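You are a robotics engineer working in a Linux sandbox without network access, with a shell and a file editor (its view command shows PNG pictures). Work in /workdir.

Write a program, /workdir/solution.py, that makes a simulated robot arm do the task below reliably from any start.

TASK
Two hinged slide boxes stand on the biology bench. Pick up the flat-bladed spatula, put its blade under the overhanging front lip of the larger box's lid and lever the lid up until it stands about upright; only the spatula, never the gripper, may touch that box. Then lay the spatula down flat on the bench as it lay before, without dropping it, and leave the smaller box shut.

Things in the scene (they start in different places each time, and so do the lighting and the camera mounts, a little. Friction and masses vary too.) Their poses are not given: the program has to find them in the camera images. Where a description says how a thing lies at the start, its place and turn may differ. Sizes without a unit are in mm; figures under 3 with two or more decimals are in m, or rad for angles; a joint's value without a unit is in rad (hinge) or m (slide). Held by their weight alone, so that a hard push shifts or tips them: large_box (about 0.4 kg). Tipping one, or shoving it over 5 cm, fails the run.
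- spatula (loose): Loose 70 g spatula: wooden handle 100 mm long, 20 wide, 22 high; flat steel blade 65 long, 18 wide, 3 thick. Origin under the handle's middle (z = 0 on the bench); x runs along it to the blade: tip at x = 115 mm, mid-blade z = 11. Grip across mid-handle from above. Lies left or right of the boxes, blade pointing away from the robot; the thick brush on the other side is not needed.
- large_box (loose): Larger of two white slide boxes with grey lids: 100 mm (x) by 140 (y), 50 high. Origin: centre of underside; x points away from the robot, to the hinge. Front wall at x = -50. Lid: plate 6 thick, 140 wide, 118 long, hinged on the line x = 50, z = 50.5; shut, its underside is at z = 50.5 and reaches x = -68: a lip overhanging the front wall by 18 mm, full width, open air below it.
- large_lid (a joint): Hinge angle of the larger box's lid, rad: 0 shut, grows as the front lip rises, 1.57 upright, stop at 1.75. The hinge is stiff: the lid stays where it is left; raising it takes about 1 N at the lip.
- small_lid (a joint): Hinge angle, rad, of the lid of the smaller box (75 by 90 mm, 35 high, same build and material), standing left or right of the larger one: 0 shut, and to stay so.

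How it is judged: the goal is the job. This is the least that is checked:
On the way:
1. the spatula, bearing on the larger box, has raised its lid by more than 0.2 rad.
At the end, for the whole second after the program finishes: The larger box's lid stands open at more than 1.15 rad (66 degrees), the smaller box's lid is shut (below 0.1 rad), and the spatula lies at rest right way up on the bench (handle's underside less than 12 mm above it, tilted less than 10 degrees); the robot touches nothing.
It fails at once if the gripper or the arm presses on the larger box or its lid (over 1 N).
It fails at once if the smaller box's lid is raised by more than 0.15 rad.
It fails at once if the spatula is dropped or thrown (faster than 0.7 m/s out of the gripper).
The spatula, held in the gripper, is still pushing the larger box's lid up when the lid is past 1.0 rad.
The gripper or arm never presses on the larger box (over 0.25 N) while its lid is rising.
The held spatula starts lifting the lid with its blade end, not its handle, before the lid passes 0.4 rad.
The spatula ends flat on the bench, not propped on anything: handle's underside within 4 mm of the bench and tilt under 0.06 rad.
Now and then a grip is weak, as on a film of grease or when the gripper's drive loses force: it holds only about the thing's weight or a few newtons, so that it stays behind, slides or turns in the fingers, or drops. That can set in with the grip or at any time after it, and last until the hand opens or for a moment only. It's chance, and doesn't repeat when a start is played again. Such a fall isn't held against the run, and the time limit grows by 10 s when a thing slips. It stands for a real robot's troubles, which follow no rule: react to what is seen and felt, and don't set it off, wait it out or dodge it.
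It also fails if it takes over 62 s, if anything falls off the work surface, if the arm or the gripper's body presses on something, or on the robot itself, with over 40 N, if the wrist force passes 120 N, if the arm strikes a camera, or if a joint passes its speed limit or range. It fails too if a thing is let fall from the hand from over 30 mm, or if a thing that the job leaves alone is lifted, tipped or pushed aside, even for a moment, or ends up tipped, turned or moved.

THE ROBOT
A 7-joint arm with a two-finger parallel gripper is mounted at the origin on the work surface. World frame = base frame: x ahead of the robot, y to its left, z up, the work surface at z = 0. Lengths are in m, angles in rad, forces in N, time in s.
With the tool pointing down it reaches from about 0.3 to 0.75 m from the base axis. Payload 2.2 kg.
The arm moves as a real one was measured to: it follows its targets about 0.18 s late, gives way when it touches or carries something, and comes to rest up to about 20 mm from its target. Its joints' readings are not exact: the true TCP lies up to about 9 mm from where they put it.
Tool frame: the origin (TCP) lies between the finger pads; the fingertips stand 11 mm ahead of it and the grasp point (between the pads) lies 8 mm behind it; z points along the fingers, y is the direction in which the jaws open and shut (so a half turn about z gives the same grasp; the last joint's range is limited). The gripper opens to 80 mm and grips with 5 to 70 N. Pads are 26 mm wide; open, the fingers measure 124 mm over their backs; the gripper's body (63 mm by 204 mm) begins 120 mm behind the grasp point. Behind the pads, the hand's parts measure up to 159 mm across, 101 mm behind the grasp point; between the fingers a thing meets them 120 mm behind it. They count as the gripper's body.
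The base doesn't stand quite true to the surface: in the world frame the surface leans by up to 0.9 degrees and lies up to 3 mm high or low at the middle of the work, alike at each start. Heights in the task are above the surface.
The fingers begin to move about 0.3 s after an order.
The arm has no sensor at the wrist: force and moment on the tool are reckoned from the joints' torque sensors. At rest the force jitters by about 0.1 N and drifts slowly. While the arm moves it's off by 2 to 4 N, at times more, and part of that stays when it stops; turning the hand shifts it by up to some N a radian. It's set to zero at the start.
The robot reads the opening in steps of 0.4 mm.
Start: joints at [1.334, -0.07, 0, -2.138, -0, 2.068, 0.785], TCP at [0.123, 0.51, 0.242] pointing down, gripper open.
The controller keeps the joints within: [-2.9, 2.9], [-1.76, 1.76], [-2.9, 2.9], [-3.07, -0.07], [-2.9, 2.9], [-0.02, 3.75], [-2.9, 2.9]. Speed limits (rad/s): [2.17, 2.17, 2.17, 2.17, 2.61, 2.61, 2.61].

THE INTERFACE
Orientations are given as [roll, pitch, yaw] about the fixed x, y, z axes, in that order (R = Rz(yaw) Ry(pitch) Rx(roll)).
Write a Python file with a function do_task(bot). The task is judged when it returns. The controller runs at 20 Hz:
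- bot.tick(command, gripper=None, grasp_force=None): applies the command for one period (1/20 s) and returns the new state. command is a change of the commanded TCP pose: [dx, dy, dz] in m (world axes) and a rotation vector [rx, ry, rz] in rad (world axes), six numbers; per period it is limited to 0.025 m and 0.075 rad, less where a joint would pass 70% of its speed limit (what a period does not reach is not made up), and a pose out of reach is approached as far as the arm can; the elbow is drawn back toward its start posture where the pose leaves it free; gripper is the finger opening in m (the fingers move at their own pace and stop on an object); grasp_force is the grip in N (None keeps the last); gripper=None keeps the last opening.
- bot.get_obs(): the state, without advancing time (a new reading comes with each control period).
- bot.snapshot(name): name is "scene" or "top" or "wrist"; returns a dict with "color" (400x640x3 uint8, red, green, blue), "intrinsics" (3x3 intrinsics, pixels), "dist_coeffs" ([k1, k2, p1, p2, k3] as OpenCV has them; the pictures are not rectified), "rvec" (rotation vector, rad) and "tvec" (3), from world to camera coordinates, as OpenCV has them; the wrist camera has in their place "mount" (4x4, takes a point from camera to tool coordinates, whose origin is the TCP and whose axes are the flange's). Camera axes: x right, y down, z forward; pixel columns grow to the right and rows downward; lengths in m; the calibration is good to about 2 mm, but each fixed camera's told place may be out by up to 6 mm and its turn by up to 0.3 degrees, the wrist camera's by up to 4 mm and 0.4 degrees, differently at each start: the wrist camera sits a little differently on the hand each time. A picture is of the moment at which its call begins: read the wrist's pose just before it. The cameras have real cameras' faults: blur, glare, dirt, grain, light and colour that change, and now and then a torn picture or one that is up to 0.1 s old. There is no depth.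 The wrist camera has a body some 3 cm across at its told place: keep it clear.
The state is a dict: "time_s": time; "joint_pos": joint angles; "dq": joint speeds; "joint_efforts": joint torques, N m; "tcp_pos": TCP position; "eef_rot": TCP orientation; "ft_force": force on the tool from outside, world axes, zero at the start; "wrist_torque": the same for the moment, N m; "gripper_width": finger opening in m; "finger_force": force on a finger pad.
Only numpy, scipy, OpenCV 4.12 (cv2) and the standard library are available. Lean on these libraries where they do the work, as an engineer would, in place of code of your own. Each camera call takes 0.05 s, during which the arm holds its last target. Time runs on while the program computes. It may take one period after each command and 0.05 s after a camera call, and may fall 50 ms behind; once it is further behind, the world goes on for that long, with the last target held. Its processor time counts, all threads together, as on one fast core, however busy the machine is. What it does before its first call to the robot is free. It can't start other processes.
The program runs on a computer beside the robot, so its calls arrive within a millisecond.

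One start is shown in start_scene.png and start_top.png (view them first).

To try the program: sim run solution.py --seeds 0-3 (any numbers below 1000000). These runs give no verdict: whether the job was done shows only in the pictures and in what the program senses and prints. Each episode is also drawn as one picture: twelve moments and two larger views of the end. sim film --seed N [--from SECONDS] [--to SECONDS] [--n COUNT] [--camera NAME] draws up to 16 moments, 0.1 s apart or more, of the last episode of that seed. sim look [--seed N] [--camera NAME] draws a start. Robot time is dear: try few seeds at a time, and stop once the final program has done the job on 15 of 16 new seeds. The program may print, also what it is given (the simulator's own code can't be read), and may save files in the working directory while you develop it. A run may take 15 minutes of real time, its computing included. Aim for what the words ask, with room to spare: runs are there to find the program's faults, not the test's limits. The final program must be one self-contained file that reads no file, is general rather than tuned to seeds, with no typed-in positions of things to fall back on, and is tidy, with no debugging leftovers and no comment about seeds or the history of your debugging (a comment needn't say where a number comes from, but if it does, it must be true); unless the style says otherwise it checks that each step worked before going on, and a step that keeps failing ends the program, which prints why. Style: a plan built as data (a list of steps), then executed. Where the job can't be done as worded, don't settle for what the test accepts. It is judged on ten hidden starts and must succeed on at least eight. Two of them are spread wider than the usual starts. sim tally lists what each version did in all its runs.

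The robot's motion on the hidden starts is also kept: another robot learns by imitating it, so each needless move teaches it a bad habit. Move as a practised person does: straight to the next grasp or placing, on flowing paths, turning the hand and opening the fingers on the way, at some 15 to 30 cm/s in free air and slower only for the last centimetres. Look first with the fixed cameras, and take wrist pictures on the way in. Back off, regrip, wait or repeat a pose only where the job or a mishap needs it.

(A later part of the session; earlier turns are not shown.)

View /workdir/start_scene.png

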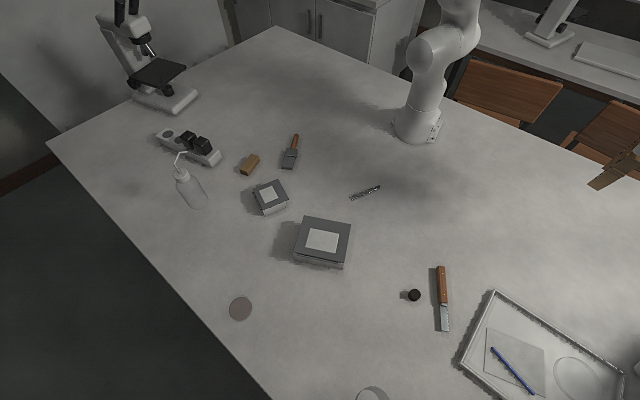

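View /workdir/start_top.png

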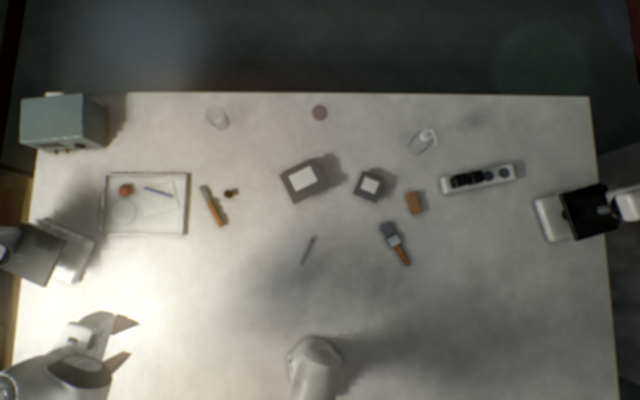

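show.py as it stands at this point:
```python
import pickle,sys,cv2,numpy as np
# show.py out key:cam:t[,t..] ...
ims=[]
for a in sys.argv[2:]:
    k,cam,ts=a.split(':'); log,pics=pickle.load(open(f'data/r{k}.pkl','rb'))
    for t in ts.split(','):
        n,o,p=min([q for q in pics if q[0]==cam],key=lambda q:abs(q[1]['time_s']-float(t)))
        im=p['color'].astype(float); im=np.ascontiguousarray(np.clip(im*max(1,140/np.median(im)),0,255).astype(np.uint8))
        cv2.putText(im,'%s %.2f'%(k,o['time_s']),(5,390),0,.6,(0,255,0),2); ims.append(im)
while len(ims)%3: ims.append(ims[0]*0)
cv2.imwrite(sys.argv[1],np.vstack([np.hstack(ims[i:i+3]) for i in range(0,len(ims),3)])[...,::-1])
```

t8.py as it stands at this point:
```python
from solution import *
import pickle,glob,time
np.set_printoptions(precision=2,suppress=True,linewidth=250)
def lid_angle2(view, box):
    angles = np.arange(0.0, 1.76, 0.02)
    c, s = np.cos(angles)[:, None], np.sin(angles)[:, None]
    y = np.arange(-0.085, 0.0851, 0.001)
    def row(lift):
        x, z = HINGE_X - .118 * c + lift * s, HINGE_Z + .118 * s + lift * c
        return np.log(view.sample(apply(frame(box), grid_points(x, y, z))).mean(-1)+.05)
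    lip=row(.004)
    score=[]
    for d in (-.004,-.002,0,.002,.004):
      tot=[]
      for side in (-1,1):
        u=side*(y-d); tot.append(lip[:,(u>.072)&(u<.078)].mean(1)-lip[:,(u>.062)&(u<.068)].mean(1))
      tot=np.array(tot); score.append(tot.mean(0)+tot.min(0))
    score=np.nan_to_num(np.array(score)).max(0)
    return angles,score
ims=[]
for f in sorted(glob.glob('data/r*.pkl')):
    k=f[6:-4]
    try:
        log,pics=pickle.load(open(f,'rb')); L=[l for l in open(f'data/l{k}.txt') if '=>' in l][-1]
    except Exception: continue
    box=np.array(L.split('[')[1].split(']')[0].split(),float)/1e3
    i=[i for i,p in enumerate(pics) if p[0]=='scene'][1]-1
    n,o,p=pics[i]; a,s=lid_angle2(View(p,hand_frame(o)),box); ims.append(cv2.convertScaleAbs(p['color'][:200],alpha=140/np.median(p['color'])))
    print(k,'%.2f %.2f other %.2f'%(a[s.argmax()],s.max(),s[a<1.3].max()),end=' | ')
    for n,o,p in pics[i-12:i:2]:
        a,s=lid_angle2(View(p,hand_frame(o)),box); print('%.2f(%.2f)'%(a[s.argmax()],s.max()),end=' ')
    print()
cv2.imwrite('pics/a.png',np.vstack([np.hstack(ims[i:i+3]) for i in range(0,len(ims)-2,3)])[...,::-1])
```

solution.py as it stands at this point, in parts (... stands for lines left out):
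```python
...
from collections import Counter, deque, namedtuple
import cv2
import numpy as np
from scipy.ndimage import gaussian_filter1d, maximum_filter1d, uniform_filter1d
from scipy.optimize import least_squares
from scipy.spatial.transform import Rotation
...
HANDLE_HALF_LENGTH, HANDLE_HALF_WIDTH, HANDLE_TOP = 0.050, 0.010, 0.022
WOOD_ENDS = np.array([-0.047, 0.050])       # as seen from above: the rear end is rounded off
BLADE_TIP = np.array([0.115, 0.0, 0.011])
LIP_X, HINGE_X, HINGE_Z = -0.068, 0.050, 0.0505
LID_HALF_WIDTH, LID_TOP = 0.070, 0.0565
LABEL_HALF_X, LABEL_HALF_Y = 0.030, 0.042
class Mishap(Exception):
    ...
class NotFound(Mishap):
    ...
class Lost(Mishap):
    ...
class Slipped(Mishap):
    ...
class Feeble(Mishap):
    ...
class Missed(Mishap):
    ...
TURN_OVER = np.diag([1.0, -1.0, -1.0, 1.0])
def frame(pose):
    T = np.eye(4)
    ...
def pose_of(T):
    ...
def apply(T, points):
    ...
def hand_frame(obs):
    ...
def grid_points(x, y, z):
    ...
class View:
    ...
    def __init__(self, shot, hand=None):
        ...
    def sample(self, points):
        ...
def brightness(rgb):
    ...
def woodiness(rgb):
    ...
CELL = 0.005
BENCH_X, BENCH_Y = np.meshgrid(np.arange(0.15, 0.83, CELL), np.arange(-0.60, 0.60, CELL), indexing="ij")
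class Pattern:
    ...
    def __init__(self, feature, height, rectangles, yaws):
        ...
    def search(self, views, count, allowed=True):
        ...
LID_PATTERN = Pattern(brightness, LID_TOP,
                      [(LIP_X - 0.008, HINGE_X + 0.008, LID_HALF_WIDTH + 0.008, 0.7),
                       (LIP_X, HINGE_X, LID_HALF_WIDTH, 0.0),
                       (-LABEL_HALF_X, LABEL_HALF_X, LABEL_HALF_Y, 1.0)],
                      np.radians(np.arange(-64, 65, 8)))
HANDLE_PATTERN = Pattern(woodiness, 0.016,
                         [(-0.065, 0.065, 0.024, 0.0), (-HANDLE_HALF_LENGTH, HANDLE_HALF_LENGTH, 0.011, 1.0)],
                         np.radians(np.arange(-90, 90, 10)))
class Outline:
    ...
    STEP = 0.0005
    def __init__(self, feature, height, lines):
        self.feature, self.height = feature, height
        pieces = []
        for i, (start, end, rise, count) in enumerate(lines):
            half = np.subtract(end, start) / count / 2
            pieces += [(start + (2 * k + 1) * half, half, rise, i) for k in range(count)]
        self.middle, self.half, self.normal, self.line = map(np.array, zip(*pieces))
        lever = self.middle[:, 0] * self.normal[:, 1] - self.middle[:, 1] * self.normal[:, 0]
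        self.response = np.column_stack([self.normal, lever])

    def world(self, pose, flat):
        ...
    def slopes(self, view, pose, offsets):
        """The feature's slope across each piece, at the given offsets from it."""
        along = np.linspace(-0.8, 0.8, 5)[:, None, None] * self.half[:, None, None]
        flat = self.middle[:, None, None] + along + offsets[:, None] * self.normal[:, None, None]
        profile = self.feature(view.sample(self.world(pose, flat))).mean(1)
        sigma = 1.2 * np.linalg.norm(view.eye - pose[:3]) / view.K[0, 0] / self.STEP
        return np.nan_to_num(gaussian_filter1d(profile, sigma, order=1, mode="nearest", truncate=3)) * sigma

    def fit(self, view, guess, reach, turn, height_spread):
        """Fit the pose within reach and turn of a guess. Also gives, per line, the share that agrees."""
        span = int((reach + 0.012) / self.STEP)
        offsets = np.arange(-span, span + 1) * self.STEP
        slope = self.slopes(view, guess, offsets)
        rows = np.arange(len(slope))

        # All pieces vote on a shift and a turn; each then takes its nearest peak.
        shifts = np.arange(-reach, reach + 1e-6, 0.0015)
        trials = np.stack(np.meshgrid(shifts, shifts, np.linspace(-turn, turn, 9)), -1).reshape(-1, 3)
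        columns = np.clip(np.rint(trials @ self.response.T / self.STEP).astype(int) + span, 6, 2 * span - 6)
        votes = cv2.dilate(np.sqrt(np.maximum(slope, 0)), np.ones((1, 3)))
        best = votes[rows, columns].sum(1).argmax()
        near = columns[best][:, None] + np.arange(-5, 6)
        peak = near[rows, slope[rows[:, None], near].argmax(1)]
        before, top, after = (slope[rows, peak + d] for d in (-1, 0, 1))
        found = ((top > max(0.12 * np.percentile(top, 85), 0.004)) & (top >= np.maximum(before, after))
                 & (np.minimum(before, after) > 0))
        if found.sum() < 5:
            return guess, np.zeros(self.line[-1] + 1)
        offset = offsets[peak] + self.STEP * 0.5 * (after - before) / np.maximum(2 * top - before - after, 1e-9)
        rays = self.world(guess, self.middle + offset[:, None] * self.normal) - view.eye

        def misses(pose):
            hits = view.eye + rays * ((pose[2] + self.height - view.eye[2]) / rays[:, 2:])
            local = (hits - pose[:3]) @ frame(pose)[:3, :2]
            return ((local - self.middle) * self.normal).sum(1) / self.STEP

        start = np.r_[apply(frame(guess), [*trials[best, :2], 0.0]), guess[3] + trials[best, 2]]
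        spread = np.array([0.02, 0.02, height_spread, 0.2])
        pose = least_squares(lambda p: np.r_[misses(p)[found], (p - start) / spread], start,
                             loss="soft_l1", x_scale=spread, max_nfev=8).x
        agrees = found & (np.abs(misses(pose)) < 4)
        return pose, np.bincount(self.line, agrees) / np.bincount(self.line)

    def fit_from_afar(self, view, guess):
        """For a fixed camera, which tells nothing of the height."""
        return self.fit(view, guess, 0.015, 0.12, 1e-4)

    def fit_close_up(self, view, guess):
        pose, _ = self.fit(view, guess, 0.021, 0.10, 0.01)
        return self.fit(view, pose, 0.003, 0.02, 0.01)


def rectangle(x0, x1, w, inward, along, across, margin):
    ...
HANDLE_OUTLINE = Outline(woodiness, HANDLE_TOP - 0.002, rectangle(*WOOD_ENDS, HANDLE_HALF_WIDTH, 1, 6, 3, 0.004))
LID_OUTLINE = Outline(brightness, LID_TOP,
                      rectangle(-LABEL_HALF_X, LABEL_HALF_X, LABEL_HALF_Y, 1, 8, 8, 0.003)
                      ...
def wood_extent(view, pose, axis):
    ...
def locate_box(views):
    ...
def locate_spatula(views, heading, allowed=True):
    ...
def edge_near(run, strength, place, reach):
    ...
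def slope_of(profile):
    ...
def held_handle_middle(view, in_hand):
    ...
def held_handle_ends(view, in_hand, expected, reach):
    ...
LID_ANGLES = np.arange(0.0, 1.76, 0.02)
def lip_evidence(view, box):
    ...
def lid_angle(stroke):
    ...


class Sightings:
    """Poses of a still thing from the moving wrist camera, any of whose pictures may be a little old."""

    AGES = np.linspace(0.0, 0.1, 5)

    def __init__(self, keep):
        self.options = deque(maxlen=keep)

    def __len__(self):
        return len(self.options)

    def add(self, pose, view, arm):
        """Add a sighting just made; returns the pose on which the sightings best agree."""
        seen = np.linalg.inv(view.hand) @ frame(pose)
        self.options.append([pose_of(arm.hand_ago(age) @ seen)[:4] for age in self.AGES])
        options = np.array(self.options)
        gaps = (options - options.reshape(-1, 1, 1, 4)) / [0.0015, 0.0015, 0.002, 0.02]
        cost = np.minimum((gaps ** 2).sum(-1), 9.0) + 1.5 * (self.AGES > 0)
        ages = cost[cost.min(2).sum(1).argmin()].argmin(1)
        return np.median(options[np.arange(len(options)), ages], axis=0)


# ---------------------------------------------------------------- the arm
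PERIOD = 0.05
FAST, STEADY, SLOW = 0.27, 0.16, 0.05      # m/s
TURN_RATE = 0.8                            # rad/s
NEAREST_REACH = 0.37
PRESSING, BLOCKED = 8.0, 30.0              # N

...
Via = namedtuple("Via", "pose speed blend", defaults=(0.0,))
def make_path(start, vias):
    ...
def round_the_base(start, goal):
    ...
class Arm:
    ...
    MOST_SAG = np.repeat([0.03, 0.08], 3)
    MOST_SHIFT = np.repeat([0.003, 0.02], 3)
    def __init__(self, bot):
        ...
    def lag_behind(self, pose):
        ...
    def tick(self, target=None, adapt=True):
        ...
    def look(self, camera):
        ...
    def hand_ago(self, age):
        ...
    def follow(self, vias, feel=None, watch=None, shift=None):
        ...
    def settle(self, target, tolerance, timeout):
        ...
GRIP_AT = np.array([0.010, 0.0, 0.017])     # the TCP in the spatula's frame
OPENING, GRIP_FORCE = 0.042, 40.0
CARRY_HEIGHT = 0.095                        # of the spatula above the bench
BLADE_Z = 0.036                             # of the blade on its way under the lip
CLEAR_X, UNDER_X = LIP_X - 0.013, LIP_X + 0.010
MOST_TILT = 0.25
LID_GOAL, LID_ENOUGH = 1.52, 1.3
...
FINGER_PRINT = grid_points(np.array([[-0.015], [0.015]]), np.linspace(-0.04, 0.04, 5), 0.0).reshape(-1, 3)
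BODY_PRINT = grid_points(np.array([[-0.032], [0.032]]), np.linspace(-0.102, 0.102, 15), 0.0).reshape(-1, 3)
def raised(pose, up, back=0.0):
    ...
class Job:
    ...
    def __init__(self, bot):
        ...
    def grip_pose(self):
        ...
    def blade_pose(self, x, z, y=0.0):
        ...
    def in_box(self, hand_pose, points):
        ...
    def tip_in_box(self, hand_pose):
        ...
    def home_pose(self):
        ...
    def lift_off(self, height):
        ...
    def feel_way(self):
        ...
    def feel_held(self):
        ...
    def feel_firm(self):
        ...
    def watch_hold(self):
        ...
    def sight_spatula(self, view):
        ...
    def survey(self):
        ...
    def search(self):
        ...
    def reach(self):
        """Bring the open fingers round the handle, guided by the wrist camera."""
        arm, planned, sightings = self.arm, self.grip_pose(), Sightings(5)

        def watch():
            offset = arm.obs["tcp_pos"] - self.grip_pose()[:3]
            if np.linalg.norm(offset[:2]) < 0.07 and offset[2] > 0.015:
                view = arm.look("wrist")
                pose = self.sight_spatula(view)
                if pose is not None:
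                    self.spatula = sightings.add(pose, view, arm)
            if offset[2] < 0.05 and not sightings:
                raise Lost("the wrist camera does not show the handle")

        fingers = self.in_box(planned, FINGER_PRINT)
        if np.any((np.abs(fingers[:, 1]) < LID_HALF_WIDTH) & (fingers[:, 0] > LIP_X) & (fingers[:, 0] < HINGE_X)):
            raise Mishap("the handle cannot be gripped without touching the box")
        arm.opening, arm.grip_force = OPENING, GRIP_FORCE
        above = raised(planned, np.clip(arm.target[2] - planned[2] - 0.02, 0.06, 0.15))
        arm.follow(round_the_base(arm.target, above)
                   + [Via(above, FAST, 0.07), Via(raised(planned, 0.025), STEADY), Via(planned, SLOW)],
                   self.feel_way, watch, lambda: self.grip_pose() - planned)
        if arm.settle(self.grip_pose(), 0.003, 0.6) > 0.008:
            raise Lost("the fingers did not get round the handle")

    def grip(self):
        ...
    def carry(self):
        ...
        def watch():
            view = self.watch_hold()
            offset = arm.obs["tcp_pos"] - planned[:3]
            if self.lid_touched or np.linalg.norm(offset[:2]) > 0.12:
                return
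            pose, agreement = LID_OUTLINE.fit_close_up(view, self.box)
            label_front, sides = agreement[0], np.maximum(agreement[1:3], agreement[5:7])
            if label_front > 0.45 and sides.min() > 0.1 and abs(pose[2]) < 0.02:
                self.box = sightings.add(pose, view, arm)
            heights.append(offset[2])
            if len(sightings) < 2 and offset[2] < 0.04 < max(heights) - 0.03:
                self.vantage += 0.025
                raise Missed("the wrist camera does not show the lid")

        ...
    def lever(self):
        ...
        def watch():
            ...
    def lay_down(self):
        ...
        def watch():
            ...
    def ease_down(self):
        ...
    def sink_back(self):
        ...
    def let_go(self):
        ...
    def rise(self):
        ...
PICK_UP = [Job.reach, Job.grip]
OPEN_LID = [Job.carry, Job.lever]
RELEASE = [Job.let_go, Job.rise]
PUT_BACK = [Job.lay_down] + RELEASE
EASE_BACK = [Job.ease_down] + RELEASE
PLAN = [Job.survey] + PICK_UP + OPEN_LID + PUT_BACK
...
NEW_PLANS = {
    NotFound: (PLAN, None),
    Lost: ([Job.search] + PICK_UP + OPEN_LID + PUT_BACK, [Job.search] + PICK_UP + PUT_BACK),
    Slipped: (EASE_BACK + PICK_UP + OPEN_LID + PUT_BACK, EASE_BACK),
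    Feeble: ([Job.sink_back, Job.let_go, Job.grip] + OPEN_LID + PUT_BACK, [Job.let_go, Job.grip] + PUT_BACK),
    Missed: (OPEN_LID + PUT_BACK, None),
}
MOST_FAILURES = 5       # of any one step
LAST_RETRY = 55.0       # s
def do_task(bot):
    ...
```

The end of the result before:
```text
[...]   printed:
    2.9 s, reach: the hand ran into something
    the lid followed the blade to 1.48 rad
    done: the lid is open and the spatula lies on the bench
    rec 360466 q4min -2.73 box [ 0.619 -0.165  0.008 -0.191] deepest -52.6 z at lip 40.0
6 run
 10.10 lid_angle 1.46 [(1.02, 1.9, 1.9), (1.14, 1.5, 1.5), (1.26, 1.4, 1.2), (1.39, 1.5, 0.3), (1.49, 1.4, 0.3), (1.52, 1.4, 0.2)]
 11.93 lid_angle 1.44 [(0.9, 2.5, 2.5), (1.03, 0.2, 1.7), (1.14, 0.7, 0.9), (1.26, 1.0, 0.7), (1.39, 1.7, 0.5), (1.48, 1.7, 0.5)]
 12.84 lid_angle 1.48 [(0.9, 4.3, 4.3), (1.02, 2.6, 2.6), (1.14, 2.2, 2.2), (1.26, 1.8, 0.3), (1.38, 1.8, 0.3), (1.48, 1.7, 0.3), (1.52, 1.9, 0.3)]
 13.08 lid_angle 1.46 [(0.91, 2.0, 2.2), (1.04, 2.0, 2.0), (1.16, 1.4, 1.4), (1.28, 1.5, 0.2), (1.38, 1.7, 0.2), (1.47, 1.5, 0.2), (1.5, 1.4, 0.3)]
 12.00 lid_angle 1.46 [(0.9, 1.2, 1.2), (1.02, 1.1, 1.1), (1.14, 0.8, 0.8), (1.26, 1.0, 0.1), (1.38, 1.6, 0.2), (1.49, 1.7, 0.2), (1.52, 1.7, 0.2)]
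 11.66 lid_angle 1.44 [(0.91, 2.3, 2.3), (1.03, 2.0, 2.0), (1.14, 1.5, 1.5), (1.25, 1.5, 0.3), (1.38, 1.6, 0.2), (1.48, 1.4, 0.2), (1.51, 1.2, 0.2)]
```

```bash
cd /workdir; head -30 data/l360466.txt; python3 - <<'E'
import pickle,numpy as np
np.set_printoptions(precision=3,suppress=True,linewidth=220)
log,p=pickle.load(open('data/r360466.pkl','rb'))
for c,g,o in log:
    if 1.5<o['time_s']<3.4: print('%.2f'%o['time_s'],o['tcp_pos'],g[2][:4],o['ft_force'].round(1),round(o['gripper_width'],4),round(o['finger_force'],1))
E
python3 show.py pics/a.png 360466:scene:0 360466:top:0 360466:wrist:1.7,1.85,2.0,2.15,2.3,2.5,2.8
```

View /workdir/pics/a.png

```text
  0.00 locate_box [ 0.618 -0.165  0.    -0.188]
  0.00 locate_spatula [ 0.43   0.231 -0.    -0.037]
  1.89 fit_close_up [436.8 225.6 -12.2 -73.5] [1.  0.8 0.8 0.7] hand [390. 262. 175.]
  1.89 add       => [436.8 225.6 -12.2 -73.5]
  2.04 fit_close_up [420.  235.2 -42.  -35.5] [1. 1. 1. 0.] hand [412. 243. 159.]
  2.19 fit_close_up [412.1 238.3 -54.6 -36.3] [1.  1.  1.  0.3] hand [427. 234. 138.]
  2.34 fit_close_up [407.8 241.1 -54.4 -36.9] [1.  1.  1.  0.7] hand [436. 229. 111.]
  2.34 add       => [422.3 233.3 -33.3 -55.2]
  2.49 fit_close_up [430.1 240.3 -55.7 -40. ] [0.3 1.  1.  1. ] hand [441. 227.  83.]
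  2.64 fit_close_up [403.4 242.8 -46.2 -24.3] [1.  1.  0.8 0.3] hand [442. 229.  56.]
  2.79 fit_close_up [404.3 241.8 -38.9 -24.3] [1.  1.  0.7 0.7] hand [439. 235.  30.]
  2.79 add       => [404.3 241.8 -38.9 -24.3]
  4.19 settle [ -1.5  -2.9  -0.2  -7.2  -2.2 -12.5]
  4.19 locate_spatula [ 0.434  0.236 -0.    -0.018]
  4.34 fit_close_up [433.6 234.9   8.  -17.6] [1.  1.  0.8 1. ] hand [381. 242. 121.]
  4.34 add       => [433.6 234.9   8.  -17.6]
  4.49 fit_close_up [434.2 236.2   5.9 -63.4] [1.  0.5 1.  1. ] hand [381. 239. 119.]
  4.49 add       => [433.9 235.6   7.  -40.5]
  4.64 fit_close_up [434.5 235.6   6.8 -29.9] [1.  1.  0.7 1. ] hand [389. 233. 118.]
  4.64 add       => [434.2 235.6   6.8 -29.9]
  4.79 fit_close_up [435.  233.5   8.3 -24.9] [1.  1.  0.5 1. ] hand [411. 230. 109.]
  4.79 add       => [434.4 235.2   7.4 -27.4]
  4.94 fit_close_up [434.8 233.7   6.8 -29. ] [1.  1.  0.7 1. ] hand [431. 227.  86.]
  4.94 add       => [434.5 234.9   6.8 -29. ]
  5.09 fit_close_up [433.8 234.4  -4.2 -20.1] [1. 1. 1. 1.] hand [439. 227.  58.]
  5.09 add       => [434.5 234.4   6.8 -29. ]
  5.64 settle [-0.9  0.9 -2.7  0.8 -1.1  7.8]
  6.24 held_handle_middle 0.9
  6.24 held_handle_ends [-46.4  50.3]
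  6.24 held_handle_ends [-46.7  50. ]
1.54 [0.327 0.322 0.195] [0.371 0.291 0.183 0.261] [3.2 0.3 0.7] 0.0419 0.0
1.59 [0.337 0.313 0.193] [0.38  0.283 0.18  0.221] [ 2.7 -0.3  0.6] 0.0419 0.0
1.64 [0.346 0.304 0.192] [0.389 0.275 0.178 0.182] [ 4.  -0.4  1.4] 0.0419 0.0
1.69 [0.355 0.295 0.19 ] [0.398 0.268 0.174 0.144] [ 3.9 -0.4  0.5] 0.0419 0.0
1.74 [0.364 0.287 0.187] [0.406 0.26  0.17  0.108] [ 3.9 -1.4  1.7] 0.0419 0.0
1.79 [0.373 0.278 0.184] [0.414 0.254 0.165 0.075] [ 4.5 -0.2  1.4] 0.0419 0.0
1.84 [0.381 0.27  0.18 ] [0.42  0.248 0.159 0.047] [ 3.1 -1.5  0.4] 0.0419 0.0
1.89 [0.39  0.262 0.175] [0.426 0.243 0.152 0.023] [ 2.9 -1.4  1.1] 0.0419 0.0
1.99 [0.405 0.248 0.164] [ 0.433  0.237  0.141 -0.01 ] [ 4.8 -2.1  0.2] 0.0419 0.0
2.04 [0.412 0.243 0.159] [ 0.439  0.231  0.126 -0.038] [ 4.5 -1.1  1.7] 0.0419 0.0
2.14 [0.422 0.237 0.146] [ 0.443  0.228  0.111 -0.055] [ 4.  -1.9  1.5] 0.0419 0.0
2.19 [0.427 0.234 0.138] [ 0.445  0.226  0.098 -0.064] [ 4.3 -1.4  1.5] 0.0419 0.0
2.29 [0.434 0.231 0.12 ] [ 0.446  0.226  0.085 -0.069] [ 4.9 -2.   1.6] 0.0419 0.0
2.34 [0.436 0.229 0.111] [ 0.446  0.225  0.072 -0.071] [ 4.3 -2.9  1.1] 0.0419 0.0
2.44 [0.44  0.227 0.092] [ 0.443  0.228  0.057 -0.065] [ 5.1 -1.2  1.5] 0.0419 0.0
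2.49 [0.441 0.227 0.083] [ 0.44   0.23   0.043 -0.062] [ 5.  -2.5  1.3] 0.0419 0.0
2.59 [0.442 0.228 0.065] [ 0.437  0.231  0.029 -0.059] [ 4.1 -2.   0.6] 0.0419 0.0
2.64 [0.442 0.229 0.056] [ 0.436  0.231  0.019 -0.058] [ 5.1 -2.6  0.7] 0.0419 0.0
2.74 [0.44  0.233 0.038] [ 0.434  0.232  0.01  -0.057] [ 5.5 -2.5  1.9] 0.0419 0.0
2.79 [0.439 0.235 0.03 ] [ 0.434  0.232  0.004 -0.056] [ 5.2 -1.7  1.3] 0.0419 0.0
2.89 [0.437 0.236 0.016] [ 0.431  0.235 -0.003 -0.045] [ 4.8 -1.4  0.7] 0.0419 0.0
2.94 [0.438 0.237 0.012] [ 0.428  0.237 -0.009 -0.038] [ -7.6 -11.7  46.3] 0.0419 24.3
2.99 [0.438 0.237 0.014] [ 0.428  0.237 -0.009 -0.038] [ 4.5 -3.9  5.9] 0.0419 1.1
3.04 [0.438 0.237 0.013] [ 0.428  0.237 -0.007 -0.038] [ 3.1 -7.4 19.8] 0.0419 9.8
3.09 [0.438 0.237 0.013] [ 0.428  0.237 -0.004 -0.038] [ 0.9 -7.4 22.6] 0.0419 10.5
3.14 [0.438 0.237 0.014] [ 0.428  0.237  0.001 -0.038] [ 2.  -6.2 18.5] 0.0419 8.2
3.19 [0.438 0.237 0.014] [ 0.428  0.237  0.007 -0.038] [ 1.9 -6.6 18.6] 0.0419 8.6
3.24 [0.438 0.237 0.014] [ 0.428  0.237  0.015 -0.038] [ 2.4 -6.3 14.3] 0.0419 6.3
3.29 [0.438 0.237 0.014] [ 0.428  0.237  0.023 -0.038] [ 3.5 -5.9  9.8] 0.0419 4.1
3.34 [0.438 0.238 0.014] [ 0.428  0.237  0.031 -0.038] [ 4.8 -4.5  4.5] 0.0419 1.6
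3.39 [0.438 0.238 0.015] [ 0.427  0.237  0.039 -0.038] [ 5.  -2.8  1.2] 0.0419 0.0
```

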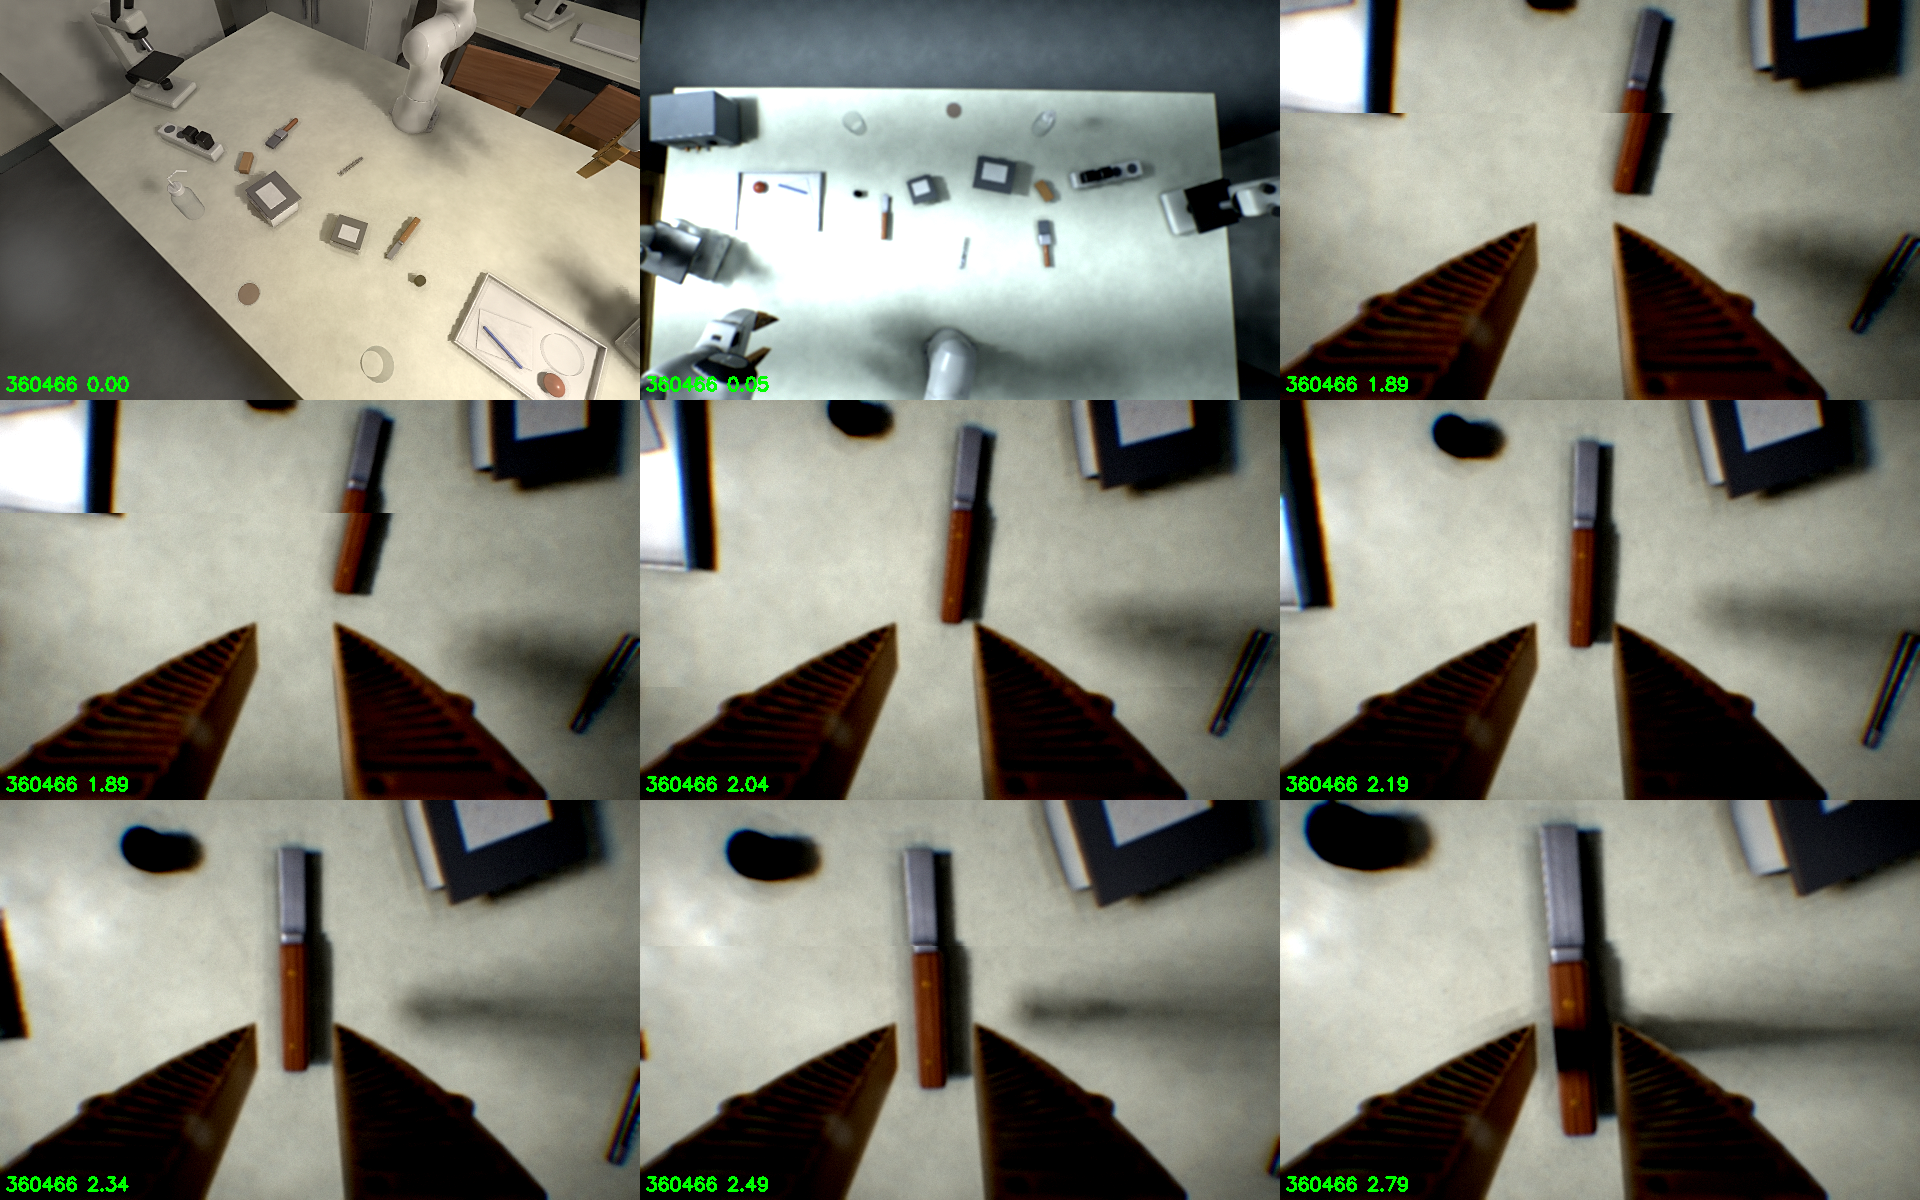

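```bash
cd /workdir; python3 - <<'E'
s=open('solution.py').read()
def rep(a,b):
    global s
    assert s.count(a)==1,a
    s=s.replace(a,b)
def between(a,b,new):
    global s
    assert s.count(a)==1 and s.count(b)==1,(a,b)
    s=s[:s.index(a)]+new+s[s.index(b):]
rep('''        self.response = np.column_stack([self.normal, lever])
''','''        # How far each piece moves with a shift along x and y, a turn, and a growth in apparent size.
        self.response = np.column_stack([self.normal, lever, (self.middle * self.normal).sum(1)])
''')
rep('''    def fit(self, view, guess, reach, turn, height_spread):
        """Fit the pose within reach and turn of a guess. Also gives, per line, the share that agrees."""''','''    def fit(self, view, guess, reach, turns, growths, height_spread):
        """Fit the pose near a guess. Also gives, per line, the share of its pieces that agree."""''')
between('        # All pieces vote','        near = columns','''        # All pieces vote on a shift, a turn and a size; each then takes its nearest peak.
        shifts = np.arange(-reach, reach + 1e-6, 0.002)
        trials = np.stack(np.meshgrid(shifts, shifts, turns, growths), -1).reshape(-1, 4)
        columns = np.clip(np.rint(trials @ self.response.T / self.STEP).astype(int) + span, 6, 2 * span - 6)
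        votes = maximum_filter1d(np.sqrt(np.maximum(slope, 0)), 3)
        best = votes[rows, columns].sum(1).argmax()
''')
rep('''        spread = np.array([0.02''','''        start[:3] += (view.eye - start[:3] - [0.0, 0.0, self.height]) * trials[best, 3] / (1 + trials[best, 3])
        spread = np.array([0.02''')
rep("self.fit(view, guess, 0.015, 0.12, 1e-4)","self.fit(view, guess, 0.016, np.linspace(-0.12, 0.12, 9), [0.0], 1e-4)")
rep('''        pose, _ = self.fit(view, guess, 0.021, 0.10, 0.01)
        return self.fit(view, pose, 0.003, 0.02, 0.01)
''','''        """For the wrist camera. Nothing agrees with a pose that is not near the bench."""
        pose, _ = self.fit(view, guess, 0.02, np.linspace(-0.08, 0.08, 5), np.linspace(-0.06, 0.06, 5), 0.01)
        pose, agreement = self.fit(view, pose, 0.002, [-0.02, 0.0, 0.02], [0.0], 0.01)
        return pose, agreement * (-0.01 < pose[2] < 0.025)
''')
between('    def __init__(self, keep):','# ---------------------------------------------------------------- the arm','''    def __init__(self, keep):
        self.options = deque(maxlen=keep)
        self.confirmed = False      # whether two of them have agreed

    def add(self, pose, view, arm):
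        """Add a sighting just made; returns the pose on which most sightings agree."""
        seen = np.linalg.inv(view.hand) @ frame(pose)
        self.options.appendleft([pose_of(arm.hand_ago(age) @ seen)[:4] for age in self.AGES])
        options = np.array(self.options)
        gaps = (((options - options.reshape(-1, 1, 1, 4)) / [0.0015, 0.002, 0.002, 0.03]) ** 2).sum(-1)
        cost = np.minimum(gaps, 9.0) + 1.5 * (self.AGES > 0)
        best = cost.min(2).sum(1).argmin()
        chosen = np.arange(len(options)), cost[best].argmin(1)
        agreeing = options[chosen][gaps[best][chosen] < 9.0]
        self.confirmed |= len(agreeing) > 1
        return np.median(agreeing, axis=0)


''')
rep("if offset[2] < 0.05 and not sightings:","if offset[2] < 0.06 and not sightings.confirmed:")
rep("if len(sightings) < 2 and offset[2]","if not sightings.confirmed and offset[2]")
rep(" and abs(pose[2]) < 0.02:",":")
rep("np.clip(arm.target[2] - planned[2] - 0.02, 0.06, 0.15)","np.clip(arm.target[2] - planned[2] - 0.02, 0.07, 0.15)")
open('solution.py','w').write(s)
E
cat > replay.py <<'E'
from solution import *
import pickle,glob,time,sys
np.set_printoptions(precision=1,suppress=True,linewidth=250)
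rng=np.random.default_rng(0)
class B:
    def get_obs(s): return s.o
T=[]
for f in sorted(glob.glob('data/r*.pkl')):
    try: log,pics=pickle.load(open(f,'rb'))
    except Exception: continue
    V=[View(pics[0][2]),View(pics[1][2])]; sp0=locate_spatula(V,0); b0=locate_box(V)
    b=B(); b.o=pics[0][1]; arm=Arm(b); job=Job(b); out=[]
    for what,p0 in (('sp',sp0),('box',b0)):
      res=[]
      for trial in range(3):
        est=p0+(trial>0)*rng.uniform(-1,1,4)*[.007,.007,.008,.04]; S=Sightings(5 if what=='sp' else 6); n=0;tc=None
        for name,o,p in pics[2:]:
            if name!='wrist' or p['color'].shape[0]<400: continue
            if what=='sp' and o['gripper_width']<.03: break
            if what=='box' and (o['gripper_width']>.03 or np.linalg.norm(o['tcp_pos'][:2]-apply(frame(b0),[-.186,0,0])[:2])>.12): continue
            if what=='box' and o['tcp_pos'][2]<.06 and n: break
            arm.trail=[l[2] for l in log if o['time_s']-.25<l[2]['time_s']<o['time_s']-.001]+[o]
            t=time.process_time(); v=View(p,hand_frame(o))
            if what=='sp': job.spatula=est; pose=job.sight_spatula(v)
            else:
                pose,a=LID_OUTLINE.fit_close_up(v,est)
                if not(a[0]>.45 and np.maximum(a[1:3],a[5:7]).min()>.1): pose=None
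            if pose is not None: est=S.add(pose,v,arm); n+=1
            if S.confirmed and tc is None: tc=o['tcp_pos'][2]
            T.append((what=='sp',time.process_time()-t))
        res.append((est,n,tc))
      out.append('%s %s n=%s conf@%s spread %s'%(what,res[0][0]*1e3,[r[1] for r in res],[r[2] and int(r[2]*1e3) for r in res],np.ptp([r[0] for r in res],axis=0)[:3]*1e3))
    print(f[6:12],*out)
T=np.array(T);print(T[T[:,0]==1,1].mean()*1e3,T[T[:,0]==0,1].mean()*1e3,T[:,1].max()*1e3)
E
python3 replay.py
```

```text
325303 sp [ 373.6 -231.4    3.9  173.7] n=[7, 8, 7] conf@[123, 142, 123] spread [0. 0. 0.] box [ 636.8  109.8    2.6 -284.8] n=[5, 5, 5] conf@[154, 154, 154] spread [0. 0. 0.]
328509 sp [ 438.7  273.9    8.4 -251. ] n=[7, 7, 7] conf@[144, 144, 144] spread [0. 0. 0.] box [667.7 125.6   7.8  24.1] n=[2, 2, 2] conf@[131, 131, 131] spread [0. 0. 0.]
330907 sp [ 490.5  265.9    5.4 -201.2] n=[9, 9, 9] conf@[157, 157, 157] spread [0. 0. 0.] box [ 616.7 -157.2    8.7 -179.6] n=[5, 5, 5] conf@[145, 145, 145] spread [0.  0.1 0. ]
337331 sp [ 524.5 -288.    11.5 -227.6] n=[5, 5, 5] conf@[116, 116, 116] spread [0. 0. 0.] box [637.8 -40.3  -7.4 299.8] n=[2, 3, 1] conf@[None, None, None] spread [37.8  3.8 26.6]
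347645 sp [ 407.9 -181.6    8.4 -631. ] n=[9, 9, 9] conf@[159, 159, 159] spread [0. 0. 0.] box [664.6 -11.2   8.9 -75.9] n=[5, 5, 5] conf@[147, 147, 147] spread [0. 0. 0.]
349008 sp [ 517.4 -295.     7.8 -338.3] n=[8, 8, 8] conf@[149, 149, 149] spread [0. 0. 0.] box [ 578.7  -54.     6.8 -180. ] n=[5, 5, 5] conf@[142, 142, 142] spread [0. 0. 0.]
356413 sp [ 439.7 -359.7   11.9  321.2] n=[7, 8, 6] conf@[118, 138, 99] spread [0. 0. 0.] box [ 578.2  209.7    8.7 -102.8] n=[5, 5, 5] conf@[153, 153, 153] spread [0. 0. 0.]
357672 sp [318.2 377.3   4.3 210.3] n=[10, 10, 10] conf@[176, 176, 176] spread [0. 0. 0.] box [652.5  91.7   7.1   2.6] n=[3, 3, 3] conf@[141, 141, 141] spread [0. 0. 0.]
360466 sp [434.7 234.4   6.8 -29. ] n=[13, 13, 13] conf@[138, 138, 138] spread [0. 0. 0.] box [ 619.2 -164.8    7.6 -191.3] n=[5, 5, 5] conf@[144, 144, 144] spread [0. 0. 0.]
361851 sp [ 297.7 -386.6    6.2 -242.7] n=[7, 6, 7] conf@[119, 119, 119] spread [0. 0. 0.] box [ 609.1   -0.4    3.6 -658.4] n=[5, 5, 5] conf@[150, 150, 150] spread [0. 0. 0.]
362545 sp [ 324.7 -338.    12.3  -15.6] n=[5, 6, 6] conf@[109, 129, 129] spread [0. 0. 0.] box [ 670.1 -159.    10.6 -443.7] n=[4, 4, 4] conf@[144, 144, 144] spread [0.4 0.1 0. ]
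363701 sp [ 399.1 -192.5    8.5  487.7] n=[5, 5, 5] conf@[114, 114, 114] spread [0. 0. 0.] box [672.2 177.4   5.  260.1] n=[1, 1, 1] conf@[None, None, None] spread [0. 0. 0.]
374091 sp [ 556.2  310.3    8.5 -436.2] n=[6, 6, 6] conf@[143, 143, 143] spread [0. 0. 0.] box [ 576.8 -105.2    8.4   83.1] n=[4, 5, 5] conf@[146, 146, 146] spread [0. 0. 0.]
374932 sp [428.6 361.6   3.   38. ] n=[9, 9, 9] conf@[160, 160, 160] spread [0. 0. 0.] box [ 579.  -116.6    7.  -376.9] n=[4, 4, 4] conf@[147, 147, 147] spread [0. 0. 0.]
374995 sp [ 506.8 -382.2   10.3 -139.1] n=[8, 8, 9] conf@[124, 124, 143] spread [0. 0. 0.] box [614.1 -32.7   6.5 375.9] n=[6, 6, 6] conf@[141, 141, 141] spread [0. 0. 0.]
375361 sp [344.5 359.3   7.  262.9] n=[7, 7, 7] conf@[134, 134, 134] spread [0. 0. 0.] box [563.3 -81.5  10.5 -63.4] n=[2, 2, 2] conf@[141, 141, 141] spread [0.1 0.  0. ]
377242 sp [ 505.1  379.3    3.4 -135. ] n=[9, 9, 9] conf@[158, 158, 158] spread [0. 0. 0.] box [ 608.6 -202.9    6.   262.8] n=[5, 5, 5] conf@[149, 149, 149] spread [0.  0.1 0. ]
382235 sp [ 418.3 -221.6    7.6  168.3] n=[5, 5, 6] conf@[102, 102, 102] spread [0. 0. 0.] box [ 620.6  109.9    4.5 -394.4] n=[3, 3, 3] conf@[135, 135, 135] spread [0. 0. 0.]
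382786 sp [ 517.6 -213.3    5.7   96.2] n=[8, 8, 8] conf@[138, 138, 138] spread [0. 0. 0.] box [ 625.6   94.7    2.8 -198.3] n=[5, 5, 5] conf@[145, 145, 145] spread [0. 0. 0.]
395984 sp [506.9 287.6   6.8 117.1] n=[10, 10, 10] conf@[160, 160, 160] spread [0. 0. 0.] box [ 650.4 -134.3    5.8 -303.6] n=[5, 5, 5] conf@[146, 146, 146] spread [0.  0.  0.4]
401113 sp [ 475.6  251.4    8.3 -503.4] n=[10, 10, 10] conf@[164, 164, 164] spread [0. 0. 0.] box [588.2 -69.6   9.4 267.2] n=[5, 6, 6] conf@[139, 146, 146] spread [0.2 0.3 0.7]
30.374197453038782 77.98144599290795 140.6799989999996
```

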